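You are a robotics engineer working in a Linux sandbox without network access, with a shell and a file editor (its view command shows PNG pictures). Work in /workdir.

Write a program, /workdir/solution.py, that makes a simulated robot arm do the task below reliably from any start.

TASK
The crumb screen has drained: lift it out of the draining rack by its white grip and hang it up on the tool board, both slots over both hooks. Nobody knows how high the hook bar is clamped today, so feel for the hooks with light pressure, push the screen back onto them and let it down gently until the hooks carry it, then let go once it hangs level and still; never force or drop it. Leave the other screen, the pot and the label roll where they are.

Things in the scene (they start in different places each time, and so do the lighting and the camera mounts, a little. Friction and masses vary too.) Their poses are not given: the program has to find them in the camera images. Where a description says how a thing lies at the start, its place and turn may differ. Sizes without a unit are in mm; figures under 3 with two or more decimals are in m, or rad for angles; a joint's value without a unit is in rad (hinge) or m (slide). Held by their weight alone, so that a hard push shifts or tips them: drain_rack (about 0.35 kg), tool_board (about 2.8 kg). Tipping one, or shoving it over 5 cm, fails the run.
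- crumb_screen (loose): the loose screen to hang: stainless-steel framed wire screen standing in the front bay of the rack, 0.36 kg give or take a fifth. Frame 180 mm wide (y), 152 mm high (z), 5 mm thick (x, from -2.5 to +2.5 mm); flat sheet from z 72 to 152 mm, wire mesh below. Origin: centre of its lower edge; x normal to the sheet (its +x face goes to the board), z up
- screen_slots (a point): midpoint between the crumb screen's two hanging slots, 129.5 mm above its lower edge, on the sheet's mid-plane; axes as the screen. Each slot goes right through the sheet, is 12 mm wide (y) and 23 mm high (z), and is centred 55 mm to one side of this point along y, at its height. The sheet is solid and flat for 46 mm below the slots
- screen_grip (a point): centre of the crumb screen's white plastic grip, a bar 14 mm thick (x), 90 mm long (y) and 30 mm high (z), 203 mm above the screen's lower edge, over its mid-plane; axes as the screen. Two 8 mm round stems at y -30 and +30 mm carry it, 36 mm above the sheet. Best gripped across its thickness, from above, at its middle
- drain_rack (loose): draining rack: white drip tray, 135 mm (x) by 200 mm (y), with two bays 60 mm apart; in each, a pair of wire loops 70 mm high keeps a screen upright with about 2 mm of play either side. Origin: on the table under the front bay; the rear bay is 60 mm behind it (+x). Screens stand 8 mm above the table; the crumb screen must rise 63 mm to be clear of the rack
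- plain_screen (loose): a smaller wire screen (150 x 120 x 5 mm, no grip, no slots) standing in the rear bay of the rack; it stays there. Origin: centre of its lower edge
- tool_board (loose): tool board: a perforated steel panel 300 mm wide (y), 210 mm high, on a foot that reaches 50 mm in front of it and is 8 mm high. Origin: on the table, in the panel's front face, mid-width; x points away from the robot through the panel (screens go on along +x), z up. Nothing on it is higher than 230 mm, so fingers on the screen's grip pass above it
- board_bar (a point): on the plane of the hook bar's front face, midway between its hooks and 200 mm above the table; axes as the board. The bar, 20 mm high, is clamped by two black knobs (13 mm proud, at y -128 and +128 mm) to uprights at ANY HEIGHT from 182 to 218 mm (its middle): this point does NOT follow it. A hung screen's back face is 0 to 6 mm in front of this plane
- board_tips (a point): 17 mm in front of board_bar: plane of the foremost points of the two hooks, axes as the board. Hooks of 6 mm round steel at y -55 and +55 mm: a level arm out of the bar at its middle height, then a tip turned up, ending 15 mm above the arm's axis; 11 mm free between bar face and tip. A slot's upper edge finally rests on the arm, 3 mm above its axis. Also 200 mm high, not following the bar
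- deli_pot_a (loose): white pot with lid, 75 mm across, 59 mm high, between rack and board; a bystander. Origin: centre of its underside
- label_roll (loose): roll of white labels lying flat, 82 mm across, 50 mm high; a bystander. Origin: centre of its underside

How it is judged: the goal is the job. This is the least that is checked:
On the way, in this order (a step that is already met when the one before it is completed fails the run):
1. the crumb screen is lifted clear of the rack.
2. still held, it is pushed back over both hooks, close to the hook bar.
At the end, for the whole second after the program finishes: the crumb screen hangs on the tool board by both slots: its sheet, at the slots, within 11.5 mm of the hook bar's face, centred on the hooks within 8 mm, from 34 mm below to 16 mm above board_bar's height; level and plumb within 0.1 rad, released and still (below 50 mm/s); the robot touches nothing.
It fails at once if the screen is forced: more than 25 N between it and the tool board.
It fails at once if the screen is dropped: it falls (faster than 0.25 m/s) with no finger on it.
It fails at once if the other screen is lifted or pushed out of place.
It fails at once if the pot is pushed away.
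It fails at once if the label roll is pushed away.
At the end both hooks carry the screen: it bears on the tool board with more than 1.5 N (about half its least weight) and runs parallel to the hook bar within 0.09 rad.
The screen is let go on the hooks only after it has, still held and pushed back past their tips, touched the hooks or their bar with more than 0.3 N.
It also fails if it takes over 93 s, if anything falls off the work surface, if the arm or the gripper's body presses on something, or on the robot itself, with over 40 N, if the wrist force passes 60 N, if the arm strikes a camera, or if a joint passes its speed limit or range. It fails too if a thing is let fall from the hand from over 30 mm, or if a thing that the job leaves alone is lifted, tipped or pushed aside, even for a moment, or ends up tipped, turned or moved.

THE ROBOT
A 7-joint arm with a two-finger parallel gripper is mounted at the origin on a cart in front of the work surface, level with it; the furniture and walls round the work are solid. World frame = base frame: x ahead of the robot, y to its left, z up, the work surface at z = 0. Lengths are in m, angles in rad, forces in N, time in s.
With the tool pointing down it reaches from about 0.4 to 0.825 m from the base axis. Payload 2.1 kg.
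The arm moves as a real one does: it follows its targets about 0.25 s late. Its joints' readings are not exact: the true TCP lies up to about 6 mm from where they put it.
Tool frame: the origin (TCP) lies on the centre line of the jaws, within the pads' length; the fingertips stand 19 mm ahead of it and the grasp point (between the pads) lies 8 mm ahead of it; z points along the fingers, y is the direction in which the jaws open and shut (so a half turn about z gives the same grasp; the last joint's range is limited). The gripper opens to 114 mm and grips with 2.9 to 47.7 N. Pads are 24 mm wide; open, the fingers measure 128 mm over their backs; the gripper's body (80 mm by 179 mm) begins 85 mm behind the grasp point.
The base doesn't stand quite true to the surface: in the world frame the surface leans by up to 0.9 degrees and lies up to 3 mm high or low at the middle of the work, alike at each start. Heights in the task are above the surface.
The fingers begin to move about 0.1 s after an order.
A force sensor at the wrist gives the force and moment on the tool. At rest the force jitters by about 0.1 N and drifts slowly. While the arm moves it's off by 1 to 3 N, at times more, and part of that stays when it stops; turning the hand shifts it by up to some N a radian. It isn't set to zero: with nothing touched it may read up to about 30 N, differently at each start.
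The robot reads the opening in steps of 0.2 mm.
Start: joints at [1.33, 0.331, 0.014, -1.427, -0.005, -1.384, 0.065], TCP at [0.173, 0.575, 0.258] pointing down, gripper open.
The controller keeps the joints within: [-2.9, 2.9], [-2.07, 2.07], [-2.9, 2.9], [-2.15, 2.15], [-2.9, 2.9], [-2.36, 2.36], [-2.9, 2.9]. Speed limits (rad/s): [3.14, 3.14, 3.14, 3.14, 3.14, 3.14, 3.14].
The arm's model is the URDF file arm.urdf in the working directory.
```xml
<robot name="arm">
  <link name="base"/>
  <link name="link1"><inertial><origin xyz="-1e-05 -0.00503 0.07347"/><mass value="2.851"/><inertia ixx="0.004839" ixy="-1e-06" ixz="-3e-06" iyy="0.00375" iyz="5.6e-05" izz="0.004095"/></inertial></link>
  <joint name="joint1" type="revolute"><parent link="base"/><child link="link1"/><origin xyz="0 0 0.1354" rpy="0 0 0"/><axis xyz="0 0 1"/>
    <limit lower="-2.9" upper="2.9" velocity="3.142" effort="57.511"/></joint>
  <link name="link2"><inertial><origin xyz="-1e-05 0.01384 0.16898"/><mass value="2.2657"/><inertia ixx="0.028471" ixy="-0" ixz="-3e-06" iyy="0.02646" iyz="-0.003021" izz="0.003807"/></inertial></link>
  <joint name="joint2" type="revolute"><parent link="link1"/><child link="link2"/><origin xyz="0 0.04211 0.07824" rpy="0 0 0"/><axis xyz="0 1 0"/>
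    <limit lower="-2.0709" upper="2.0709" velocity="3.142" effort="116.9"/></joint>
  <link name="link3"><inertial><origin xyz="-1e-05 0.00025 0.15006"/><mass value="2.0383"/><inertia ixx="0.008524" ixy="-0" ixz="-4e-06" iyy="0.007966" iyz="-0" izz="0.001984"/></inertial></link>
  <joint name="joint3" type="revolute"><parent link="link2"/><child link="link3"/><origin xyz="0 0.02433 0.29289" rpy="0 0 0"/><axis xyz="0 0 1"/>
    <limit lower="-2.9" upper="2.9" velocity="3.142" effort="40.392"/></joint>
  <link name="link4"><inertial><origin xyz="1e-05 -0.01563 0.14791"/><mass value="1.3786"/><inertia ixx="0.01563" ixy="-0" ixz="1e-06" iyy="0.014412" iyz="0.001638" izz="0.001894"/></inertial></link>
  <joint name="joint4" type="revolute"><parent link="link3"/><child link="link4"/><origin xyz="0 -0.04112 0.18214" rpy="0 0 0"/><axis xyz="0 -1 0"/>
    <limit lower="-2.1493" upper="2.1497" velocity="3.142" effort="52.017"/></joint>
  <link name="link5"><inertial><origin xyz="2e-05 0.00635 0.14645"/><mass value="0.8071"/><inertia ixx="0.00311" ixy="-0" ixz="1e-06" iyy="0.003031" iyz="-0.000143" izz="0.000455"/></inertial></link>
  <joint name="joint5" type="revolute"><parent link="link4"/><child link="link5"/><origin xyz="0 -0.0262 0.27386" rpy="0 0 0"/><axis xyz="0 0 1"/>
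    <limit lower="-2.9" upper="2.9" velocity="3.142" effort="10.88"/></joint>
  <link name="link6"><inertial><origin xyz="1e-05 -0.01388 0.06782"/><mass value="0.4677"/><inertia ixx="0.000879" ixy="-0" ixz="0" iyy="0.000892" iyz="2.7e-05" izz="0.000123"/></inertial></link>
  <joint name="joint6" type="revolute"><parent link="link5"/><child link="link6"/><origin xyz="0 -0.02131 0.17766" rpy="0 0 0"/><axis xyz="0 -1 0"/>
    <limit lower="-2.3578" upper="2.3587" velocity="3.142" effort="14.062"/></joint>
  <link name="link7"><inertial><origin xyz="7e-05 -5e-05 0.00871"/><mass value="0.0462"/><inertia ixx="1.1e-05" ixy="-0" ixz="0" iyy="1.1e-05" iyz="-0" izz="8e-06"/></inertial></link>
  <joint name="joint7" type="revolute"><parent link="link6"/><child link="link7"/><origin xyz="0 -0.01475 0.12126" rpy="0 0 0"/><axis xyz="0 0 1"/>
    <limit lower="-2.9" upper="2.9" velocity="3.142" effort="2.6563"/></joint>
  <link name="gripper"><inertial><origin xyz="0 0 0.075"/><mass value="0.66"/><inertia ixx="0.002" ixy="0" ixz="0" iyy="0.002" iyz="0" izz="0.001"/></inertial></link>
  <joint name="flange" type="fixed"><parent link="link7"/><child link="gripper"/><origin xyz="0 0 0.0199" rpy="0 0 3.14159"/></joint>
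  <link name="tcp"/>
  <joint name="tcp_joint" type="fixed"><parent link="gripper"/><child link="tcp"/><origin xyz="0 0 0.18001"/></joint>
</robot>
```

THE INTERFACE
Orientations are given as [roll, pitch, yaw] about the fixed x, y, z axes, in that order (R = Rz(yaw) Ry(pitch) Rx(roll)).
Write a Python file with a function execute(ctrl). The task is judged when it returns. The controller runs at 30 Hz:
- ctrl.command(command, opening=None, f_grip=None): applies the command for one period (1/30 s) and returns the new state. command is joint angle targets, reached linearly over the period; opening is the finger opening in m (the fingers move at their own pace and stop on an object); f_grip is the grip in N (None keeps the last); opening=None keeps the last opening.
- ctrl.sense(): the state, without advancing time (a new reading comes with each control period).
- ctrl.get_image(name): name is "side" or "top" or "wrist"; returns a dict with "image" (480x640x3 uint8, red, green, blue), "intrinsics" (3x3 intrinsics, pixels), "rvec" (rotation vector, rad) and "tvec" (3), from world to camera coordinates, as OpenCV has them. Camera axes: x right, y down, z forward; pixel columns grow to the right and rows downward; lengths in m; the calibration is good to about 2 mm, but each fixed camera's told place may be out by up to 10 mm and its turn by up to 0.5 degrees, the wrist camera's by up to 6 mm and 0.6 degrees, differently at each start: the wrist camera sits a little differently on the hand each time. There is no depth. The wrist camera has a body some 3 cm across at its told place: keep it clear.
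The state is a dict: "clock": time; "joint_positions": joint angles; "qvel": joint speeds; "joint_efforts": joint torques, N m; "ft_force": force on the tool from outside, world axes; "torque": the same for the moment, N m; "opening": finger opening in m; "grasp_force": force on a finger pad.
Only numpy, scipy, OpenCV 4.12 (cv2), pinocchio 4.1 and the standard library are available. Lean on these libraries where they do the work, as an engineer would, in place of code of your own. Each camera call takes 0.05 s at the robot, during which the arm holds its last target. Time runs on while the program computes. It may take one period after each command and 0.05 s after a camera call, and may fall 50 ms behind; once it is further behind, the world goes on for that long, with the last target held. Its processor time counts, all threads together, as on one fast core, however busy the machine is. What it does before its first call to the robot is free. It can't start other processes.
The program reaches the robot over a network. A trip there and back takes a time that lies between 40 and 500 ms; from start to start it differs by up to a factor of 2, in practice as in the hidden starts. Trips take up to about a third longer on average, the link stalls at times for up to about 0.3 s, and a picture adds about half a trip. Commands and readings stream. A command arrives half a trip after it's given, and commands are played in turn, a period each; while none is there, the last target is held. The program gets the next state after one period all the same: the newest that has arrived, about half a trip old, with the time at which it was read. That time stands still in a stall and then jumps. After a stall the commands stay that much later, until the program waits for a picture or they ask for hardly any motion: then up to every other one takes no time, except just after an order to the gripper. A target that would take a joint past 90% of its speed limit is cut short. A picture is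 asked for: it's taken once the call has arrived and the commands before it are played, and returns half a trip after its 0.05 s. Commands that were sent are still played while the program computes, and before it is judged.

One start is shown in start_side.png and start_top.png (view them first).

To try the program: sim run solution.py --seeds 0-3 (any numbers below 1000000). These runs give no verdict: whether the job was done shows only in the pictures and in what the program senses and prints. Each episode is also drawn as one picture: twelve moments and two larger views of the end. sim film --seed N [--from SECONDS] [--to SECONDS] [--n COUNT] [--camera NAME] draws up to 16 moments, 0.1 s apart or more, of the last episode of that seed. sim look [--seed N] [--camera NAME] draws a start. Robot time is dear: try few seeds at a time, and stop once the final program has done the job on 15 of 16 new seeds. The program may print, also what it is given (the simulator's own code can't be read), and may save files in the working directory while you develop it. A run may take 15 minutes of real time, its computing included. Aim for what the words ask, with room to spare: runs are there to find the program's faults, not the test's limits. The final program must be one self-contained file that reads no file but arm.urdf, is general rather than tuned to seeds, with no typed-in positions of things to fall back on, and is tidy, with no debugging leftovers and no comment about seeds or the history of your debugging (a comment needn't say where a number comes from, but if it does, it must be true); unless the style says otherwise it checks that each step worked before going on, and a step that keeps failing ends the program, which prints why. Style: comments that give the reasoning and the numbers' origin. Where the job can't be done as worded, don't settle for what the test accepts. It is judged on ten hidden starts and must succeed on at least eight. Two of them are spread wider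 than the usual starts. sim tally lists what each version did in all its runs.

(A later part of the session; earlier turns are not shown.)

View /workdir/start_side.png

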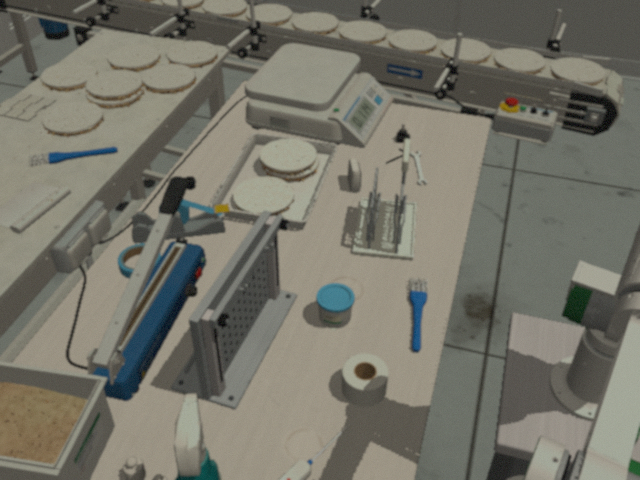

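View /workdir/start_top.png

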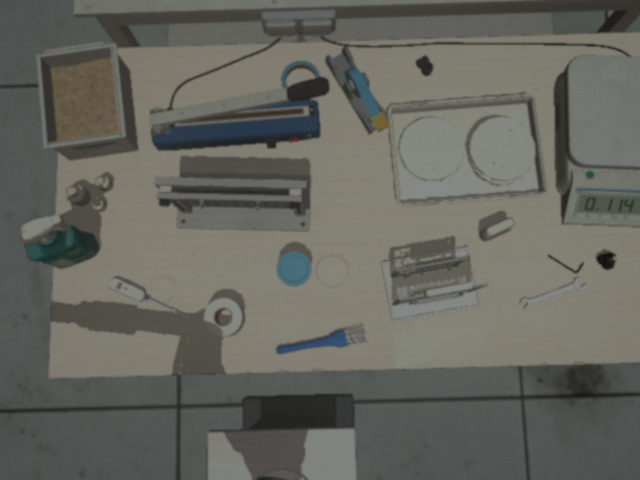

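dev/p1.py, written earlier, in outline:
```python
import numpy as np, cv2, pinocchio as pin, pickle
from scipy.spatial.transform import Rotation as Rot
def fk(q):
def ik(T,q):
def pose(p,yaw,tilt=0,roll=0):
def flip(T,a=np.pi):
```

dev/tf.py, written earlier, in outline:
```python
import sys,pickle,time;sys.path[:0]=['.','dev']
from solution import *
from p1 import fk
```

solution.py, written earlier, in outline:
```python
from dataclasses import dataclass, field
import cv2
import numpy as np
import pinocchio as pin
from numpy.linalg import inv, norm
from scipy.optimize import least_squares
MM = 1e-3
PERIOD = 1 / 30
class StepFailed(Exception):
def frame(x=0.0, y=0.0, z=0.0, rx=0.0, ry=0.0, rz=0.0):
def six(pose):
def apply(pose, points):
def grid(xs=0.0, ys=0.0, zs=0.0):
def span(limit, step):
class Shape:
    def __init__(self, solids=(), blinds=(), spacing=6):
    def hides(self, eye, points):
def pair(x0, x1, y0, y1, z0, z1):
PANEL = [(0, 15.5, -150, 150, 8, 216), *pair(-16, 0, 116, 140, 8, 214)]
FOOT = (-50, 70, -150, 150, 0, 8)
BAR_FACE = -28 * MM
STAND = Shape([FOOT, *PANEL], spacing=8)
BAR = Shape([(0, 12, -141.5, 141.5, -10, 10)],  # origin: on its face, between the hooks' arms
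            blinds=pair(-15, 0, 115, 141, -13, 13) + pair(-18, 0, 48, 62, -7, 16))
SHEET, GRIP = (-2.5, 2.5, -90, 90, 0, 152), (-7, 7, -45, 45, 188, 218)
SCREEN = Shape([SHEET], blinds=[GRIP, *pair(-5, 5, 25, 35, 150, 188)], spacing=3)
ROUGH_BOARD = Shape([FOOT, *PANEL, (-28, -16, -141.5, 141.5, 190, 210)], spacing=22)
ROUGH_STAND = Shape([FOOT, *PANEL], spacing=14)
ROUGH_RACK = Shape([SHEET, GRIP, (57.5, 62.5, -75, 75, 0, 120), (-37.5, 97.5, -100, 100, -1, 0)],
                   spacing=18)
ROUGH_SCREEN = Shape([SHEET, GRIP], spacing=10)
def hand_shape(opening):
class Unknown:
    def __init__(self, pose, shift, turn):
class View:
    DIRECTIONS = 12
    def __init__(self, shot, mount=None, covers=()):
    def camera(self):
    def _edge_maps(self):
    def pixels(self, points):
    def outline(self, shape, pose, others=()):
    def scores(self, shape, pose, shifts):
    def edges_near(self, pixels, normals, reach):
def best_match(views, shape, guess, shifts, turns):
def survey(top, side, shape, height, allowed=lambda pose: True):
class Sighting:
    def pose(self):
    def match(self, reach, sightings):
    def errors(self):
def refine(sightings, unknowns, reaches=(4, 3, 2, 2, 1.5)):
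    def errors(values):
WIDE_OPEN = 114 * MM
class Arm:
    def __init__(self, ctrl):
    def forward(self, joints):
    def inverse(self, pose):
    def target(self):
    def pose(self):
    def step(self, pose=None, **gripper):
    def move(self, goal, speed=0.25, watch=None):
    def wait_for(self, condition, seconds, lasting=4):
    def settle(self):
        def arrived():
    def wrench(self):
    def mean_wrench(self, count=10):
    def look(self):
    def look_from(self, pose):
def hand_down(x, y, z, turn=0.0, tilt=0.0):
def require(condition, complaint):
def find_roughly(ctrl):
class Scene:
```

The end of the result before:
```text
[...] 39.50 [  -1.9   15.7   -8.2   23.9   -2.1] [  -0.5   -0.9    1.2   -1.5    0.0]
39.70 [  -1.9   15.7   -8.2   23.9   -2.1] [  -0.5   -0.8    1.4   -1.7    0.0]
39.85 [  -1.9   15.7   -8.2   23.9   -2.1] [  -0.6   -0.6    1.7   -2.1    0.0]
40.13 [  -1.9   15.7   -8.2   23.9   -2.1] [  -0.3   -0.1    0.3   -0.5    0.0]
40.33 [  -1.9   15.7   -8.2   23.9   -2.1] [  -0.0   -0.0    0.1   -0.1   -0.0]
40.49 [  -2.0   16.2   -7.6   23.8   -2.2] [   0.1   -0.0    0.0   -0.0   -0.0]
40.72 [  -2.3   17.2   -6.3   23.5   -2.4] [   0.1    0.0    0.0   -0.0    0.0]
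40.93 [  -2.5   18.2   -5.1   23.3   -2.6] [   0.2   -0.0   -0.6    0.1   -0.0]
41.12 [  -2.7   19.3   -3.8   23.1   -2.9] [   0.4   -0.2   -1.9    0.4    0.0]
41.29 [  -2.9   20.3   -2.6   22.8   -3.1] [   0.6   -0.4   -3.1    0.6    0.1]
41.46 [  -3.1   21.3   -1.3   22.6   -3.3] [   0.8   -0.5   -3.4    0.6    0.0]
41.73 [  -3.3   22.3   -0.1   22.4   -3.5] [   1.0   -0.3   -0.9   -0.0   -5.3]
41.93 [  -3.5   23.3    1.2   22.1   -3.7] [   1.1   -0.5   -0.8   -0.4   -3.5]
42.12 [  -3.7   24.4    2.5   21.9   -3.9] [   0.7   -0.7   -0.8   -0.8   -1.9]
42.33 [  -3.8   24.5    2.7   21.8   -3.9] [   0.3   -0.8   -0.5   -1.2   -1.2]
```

```bash
cd /workdir; cat dev/part1.py dev/part2.py > solution.py; cat > dev/rp.py <<'E'
import sys,pickle;sys.path[:0]=['.','dev']
from solution import *
import solution as so
from p1 import fk
from tf import draw
class Fake:
    def __init__(s,f):
        s.log,s.shots,s.note,s.mark=pickle.load(open(f,'rb'));s.i=0;s.mount=Unknown(np.eye(4),3.5*MM,.005);s.views=[]
    def get_image(s,n):s.i+=1;return s.shots[s.i-1][1]
    def look(s):
        _,im,k=s.shots[s.i];s.i+=1;s.target=fk(s.log[k-1][0]);s.pose=fk(s.log[k-1][2]['joint_positions'])
        s.views.append(View(im,s.mount,[(hand_shape(s.log[k-1][2]['opening']),s.target)]));return s.views[-1]
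    def look_from(s,p):return s.look()
def replay(f):
    a=Fake(f);b,s=find_roughly(a);sc=Scene(a);S=[];fit=sc.fit
    def rec(new,*k,**kw):S.extend(new);return fit(new,*k,**kw)
    sc.fit=rec
    sc.measure_board(b);sc.measure_screen(s);sc.measure_hold();return a,sc,S
if __name__=='__main__':
    a,sc,S=replay(sys.argv[1]);bar=sc.board.pose@sc.bar.pose;I=[]
    for v,y in [(0,55),(1,55),(1,-55),(2,55),(2,-55),(5,-55)]:
        v=a.views[v];P=lambda p:v.pixels(apply(inv(v.camera)@bar,np.array(p,float)*MM))
        c=P([[-5,y,0]])[0].round();k=10
        im=cv2.cvtColor(cv2.resize(np.uint8(np.clip(cv2.getRectSubPix(v.grey,(61,61),tuple(c))*2,0,255)),None,fx=k,fy=k,interpolation=cv2.INTER_CUBIC),cv2.COLOR_GRAY2BGR)
        for L in ([[0,y,0],[-14,y,0],[-14,y,12]],[[0,y-20,10],[0,y+20,10]],[[0,y-20,-10],[0,y+20,-10]],[[12,y-20,10],[12,y+20,10]]):
            cv2.polylines(im,[np.int32((P(L)-c+30.5)*k)],False,(0,0,255))
        I.append(im)
    cv2.imwrite('m2.png',np.vstack([np.hstack(I[:3]),np.hstack(I[3:])]));draw(S,2)
E
python3 dev/rp.py data/first.pkl
```

View /workdir/m2.png

View /workdir/m.png

```text
the tool board [0.61 0.7  0.63 0.74 0.61 0.77]
the screen in its rack [0.93 0.81]
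the held screen before the board [0.99 0.76 0.57]
slip [ 0.53  0.23 -0.09 -3.01 -5.74 -2.22] slack [ 0.44  0.06  0.44 -0.42 -0.28  0.69]
```

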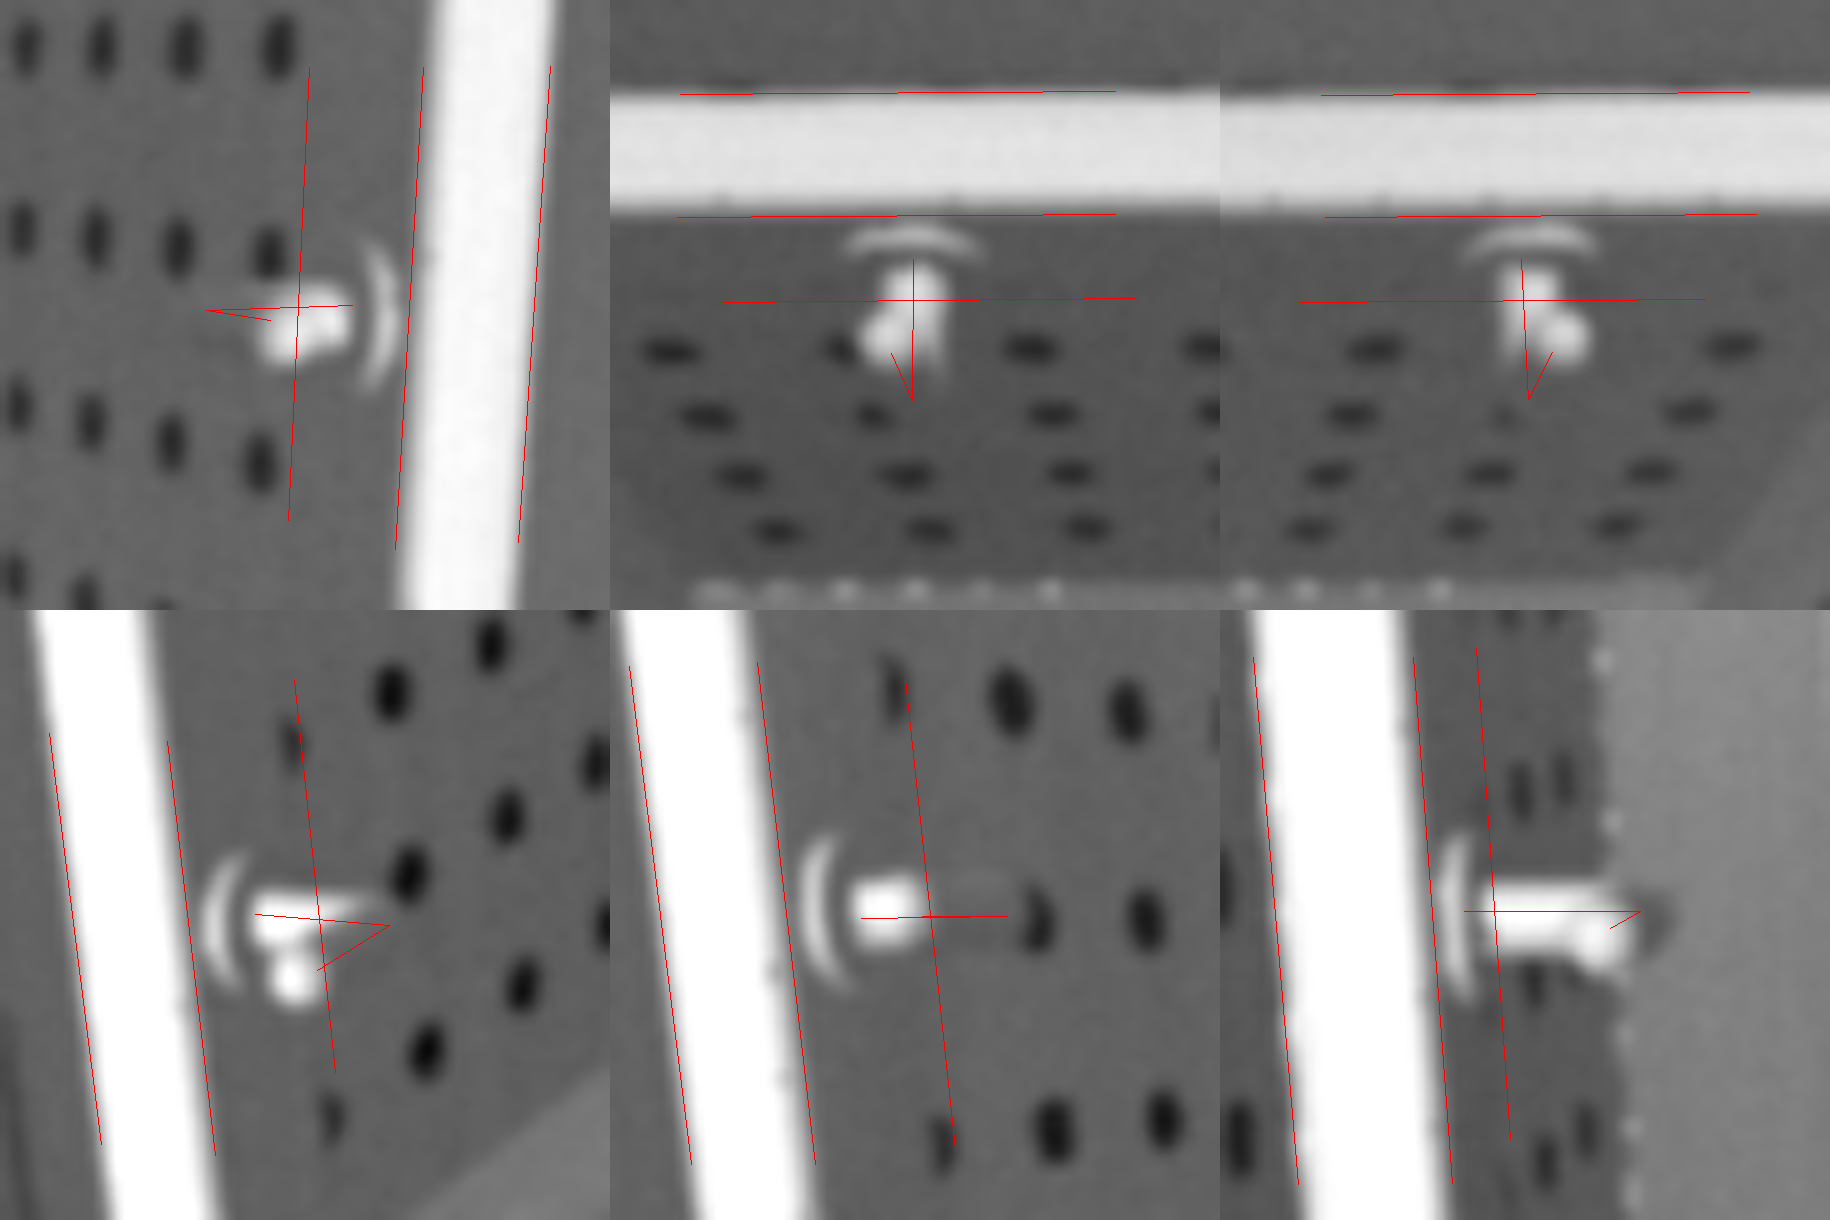

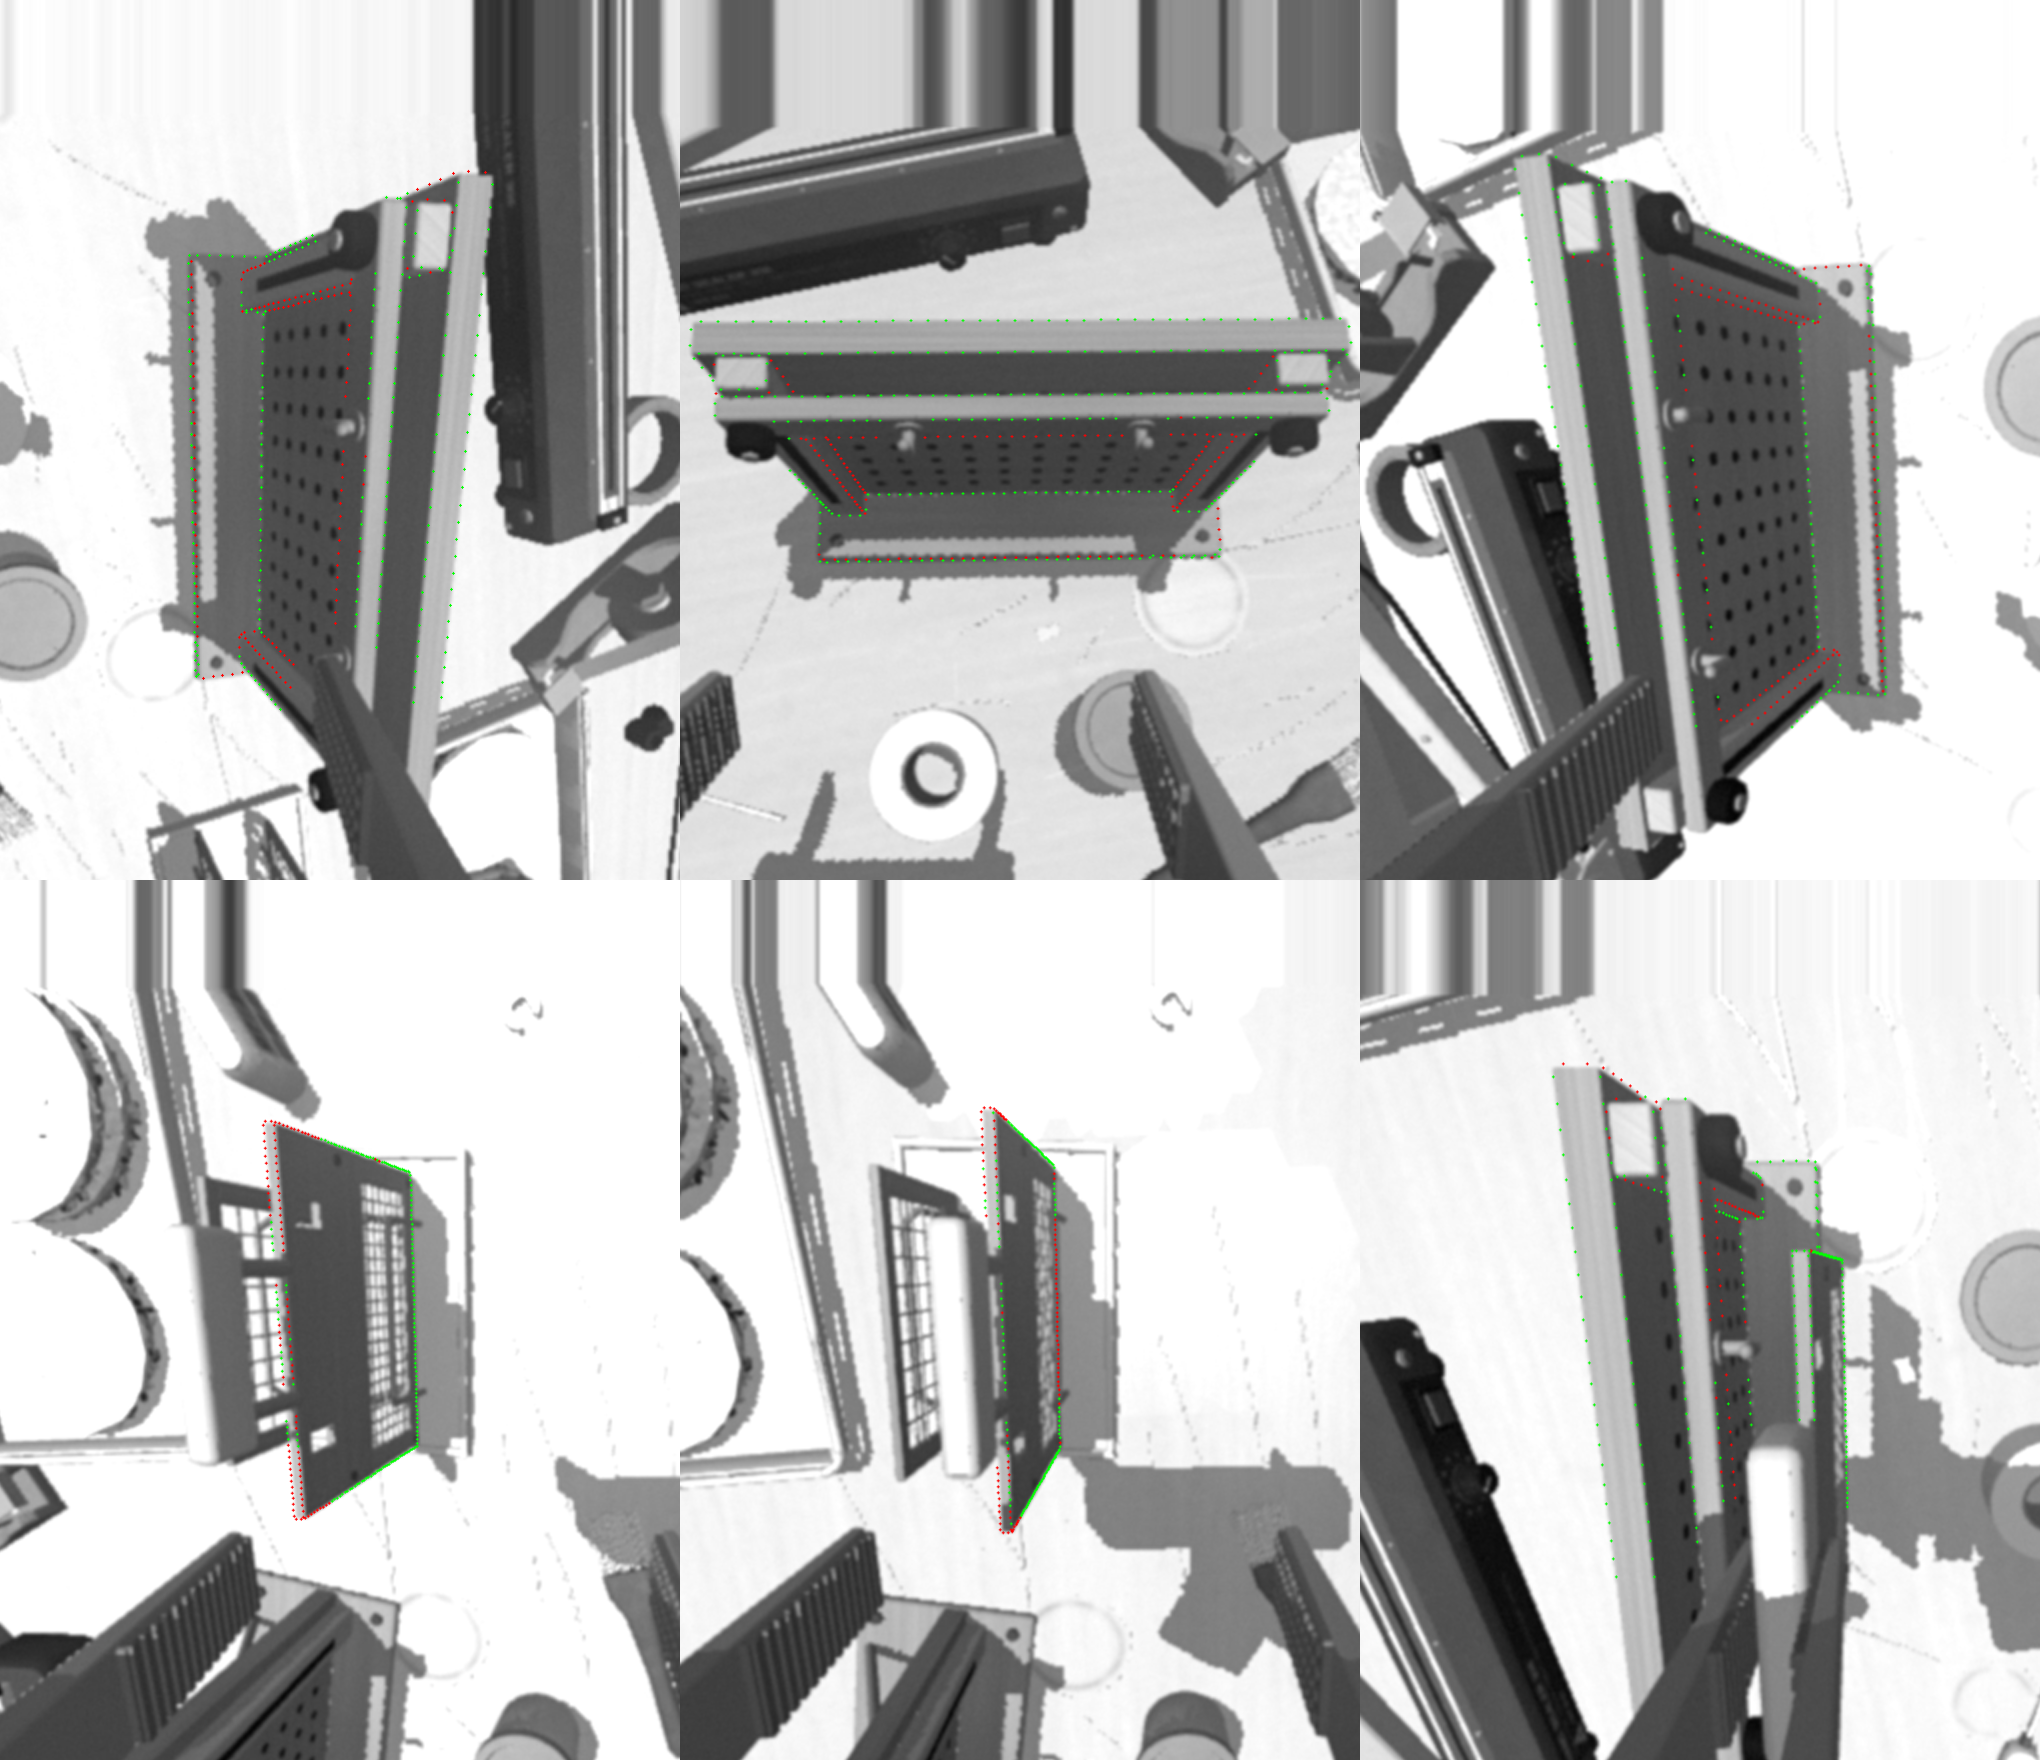

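```bash
cd /workdir; cat > dev/cal.py <<'E'
import sys;sys.path[:0]=['.','dev']
from rp import *
a,sc,S=replay(sys.argv[1])
L=np.zeros(4)
def pixels(self,p):
    n=p[:,:2]/p[:,2:];n=n*(1+L[0]+L[1]*(n*n).sum(1,keepdims=True))+L[2:4];K=self.intrinsics
    return n*K[0,0]+K[:2,2]
View.pixels=pixels
U=list(dict.fromkeys([a.mount]+[u for s in S for u in s.chain if u.spread.all()]+[s.view.slack for s in S]))
dims=[(STAND,0,15.5),(STAND,2,216),(STAND,0,-16),(STAND,1,116),(STAND,1,140),(STAND,2,214),(BAR,0,12),(BAR,0,0),(BAR,1,141.5)]
for ls,ds in [(np.zeros(4),0),(np.array([0,.03,0,0]),0),(np.array([.01,.03,0,0]),0),(np.array([.01,.03,.01,.01]),0),(np.array([.01,.03,.01,.01]),2)]:
  x=np.r_[np.zeros(4+len(dims)),np.concatenate([six(inv(u.expected)@u.pose)/u.spread for u in U])];n=4+len(dims)
  for it in range(4):
    sh=[s.match(2,S) for s in S]
    def f(x):
        L[:]=x[:4]*ls
        for u,v in zip(U,x[n:].reshape(-1,6)):u.pose=u.expected@frame(*v*u.spread)
        r=[x]
        for s in S:
            P0,T,N=s.matches;P=P0.copy()
            for (shp,ax,val),d in zip(dims,x[4:n]*ds):
                if shp is s.shape:
                    P[abs(P0[:,ax]*1e3-val)<1e-6,ax]+=d*MM
                    if ax==1:P[abs(P0[:,ax]*1e3+val)<1e-6,ax]-=d*MM
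            r.append(2*((s.view.pixels(apply(inv(s.view.camera)@s.pose,P))-T)*N).sum(1))
        return np.concatenate(r)
    r=least_squares(f,x,method='lm');x=r.x;f(x)
  print('cost %.0f'%r.cost,np.array(sh),'lens',L*1e3,'dims',x[4:n]*ds+[d[2] for d in dims])
  for u in U[:5]:print('   ',six(u.pose)*1e3)
E
OPENBLAS_NUM_THREADS=1 python3 dev/cal.py data/first.pkl
```

```text
the tool board [0.61 0.7  0.63 0.74 0.61 0.77]
the screen in its rack [0.93 0.81]
the held screen before the board [0.99 0.76 0.57]
slip [ 0.53  0.23 -0.09 -3.   -5.72 -2.22] slack [ 0.44  0.06  0.44 -0.42 -0.29  0.69]
cost 274 [0.62 0.65 0.65 0.74 0.62 0.8  0.94 0.81 0.99 0.76 0.55] lens [ 0. -0.  0. -0.] dims [ 15.5 216.  -16.  116.  140.  214.   12.    0.  141.5]
    [ 2.7  -2.55 -0.13  4.08  2.54  0.39]
    [ 593.28   -3.55   -7.14   16.57  -14.44 -163.73]
    [-28.4   -0.01 197.13  -0.     0.01   0.  ]
    [ 490.45 -361.95    1.17   15.94   -6.88  -41.51]
    [ 0.72  0.67 -0.3  -1.33 -7.14 -1.87]
cost 278 [0.63 0.65 0.65 0.74 0.61 0.79 0.94 0.81 0.99 0.78 0.58] lens [ 0.   -8.83 -0.   -0.  ] dims [ 15.5 216.  -16.  116.  140.  214.   12.    0.  141.5]
    [ 2.73 -2.63  0.47  3.51  2.64 -0.44]
    [ 593.13   -3.58   -6.9    16.57  -14.43 -162.41]
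    [-28.39  -0.01 197.01  -0.     0.01  -0.  ]
    [ 490.36 -361.79    1.25   16.53   -7.    -39.57]
    [ 0.75  0.78 -0.27 -0.66 -7.42 -2.08]
cost 284 [0.66 0.64 0.67 0.73 0.65 0.78 0.93 0.81 0.99 0.79 0.74] lens [15.91  0.42  0.   -0.  ] dims [ 15.5 216.  -16.  116.  140.  214.   12.    0.  141.5]
    [ 3.24 -2.45 -3.15  5.53  0.84  1.7 ]
    [ 593.77   -3.77   -9.1    17.96  -13.11 -164.48]
    [-28.49  -0.05 197.15  -0.     0.01  -0.  ]
    [ 490.48 -361.84   -0.83   18.21   -5.7   -40.89]
    [ 1.04  0.52 -0.28  0.83 -8.64  1.3 ]
cost 281 [0.65 0.63 0.68 0.73 0.65 0.78 0.93 0.81 0.99 0.81 0.72] lens [17.33 -1.87 -1.4   5.85] dims [ 15.5 216.  -16.  116.  140.  214.   12.    0.  141.5]
    [ 3.57 -2.57 -4.04  0.12 -1.03  1.17]
    [ 593.75   -3.78   -8.9    18.62  -12.99 -163.99]
    [-28.43  -0.08 197.01  -0.     0.01  -0.  ]
    [ 490.4  -361.96   -0.79   18.75   -5.48  -41.44]
    [ 1.31  0.66 -0.3   1.09 -8.85  0.38]
cost 162 [0.45 0.63 0.4  0.48 0.49 0.79 0.93 0.81 0.99 0.39 0.37] lens [-8.78 -4.82  1.75 -1.25] dims [ 15.28 215.95 -15.7  116.3  139.91 212.23  11.18  -0.05 141.84]
    [ 2.61 -3.59  1.54  1.85  4.2   2.7 ]
    [ 590.77   -3.48    0.17   18.22    0.37 -165.4 ]
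    [-28.01  -0.04 189.61   0.     0.    -0.01]
    [ 490.33 -362.19    2.4    17.57   -7.78  -43.93]
    [ 1.44  0.23 -0.43 -4.58 -6.42  0.26]
```

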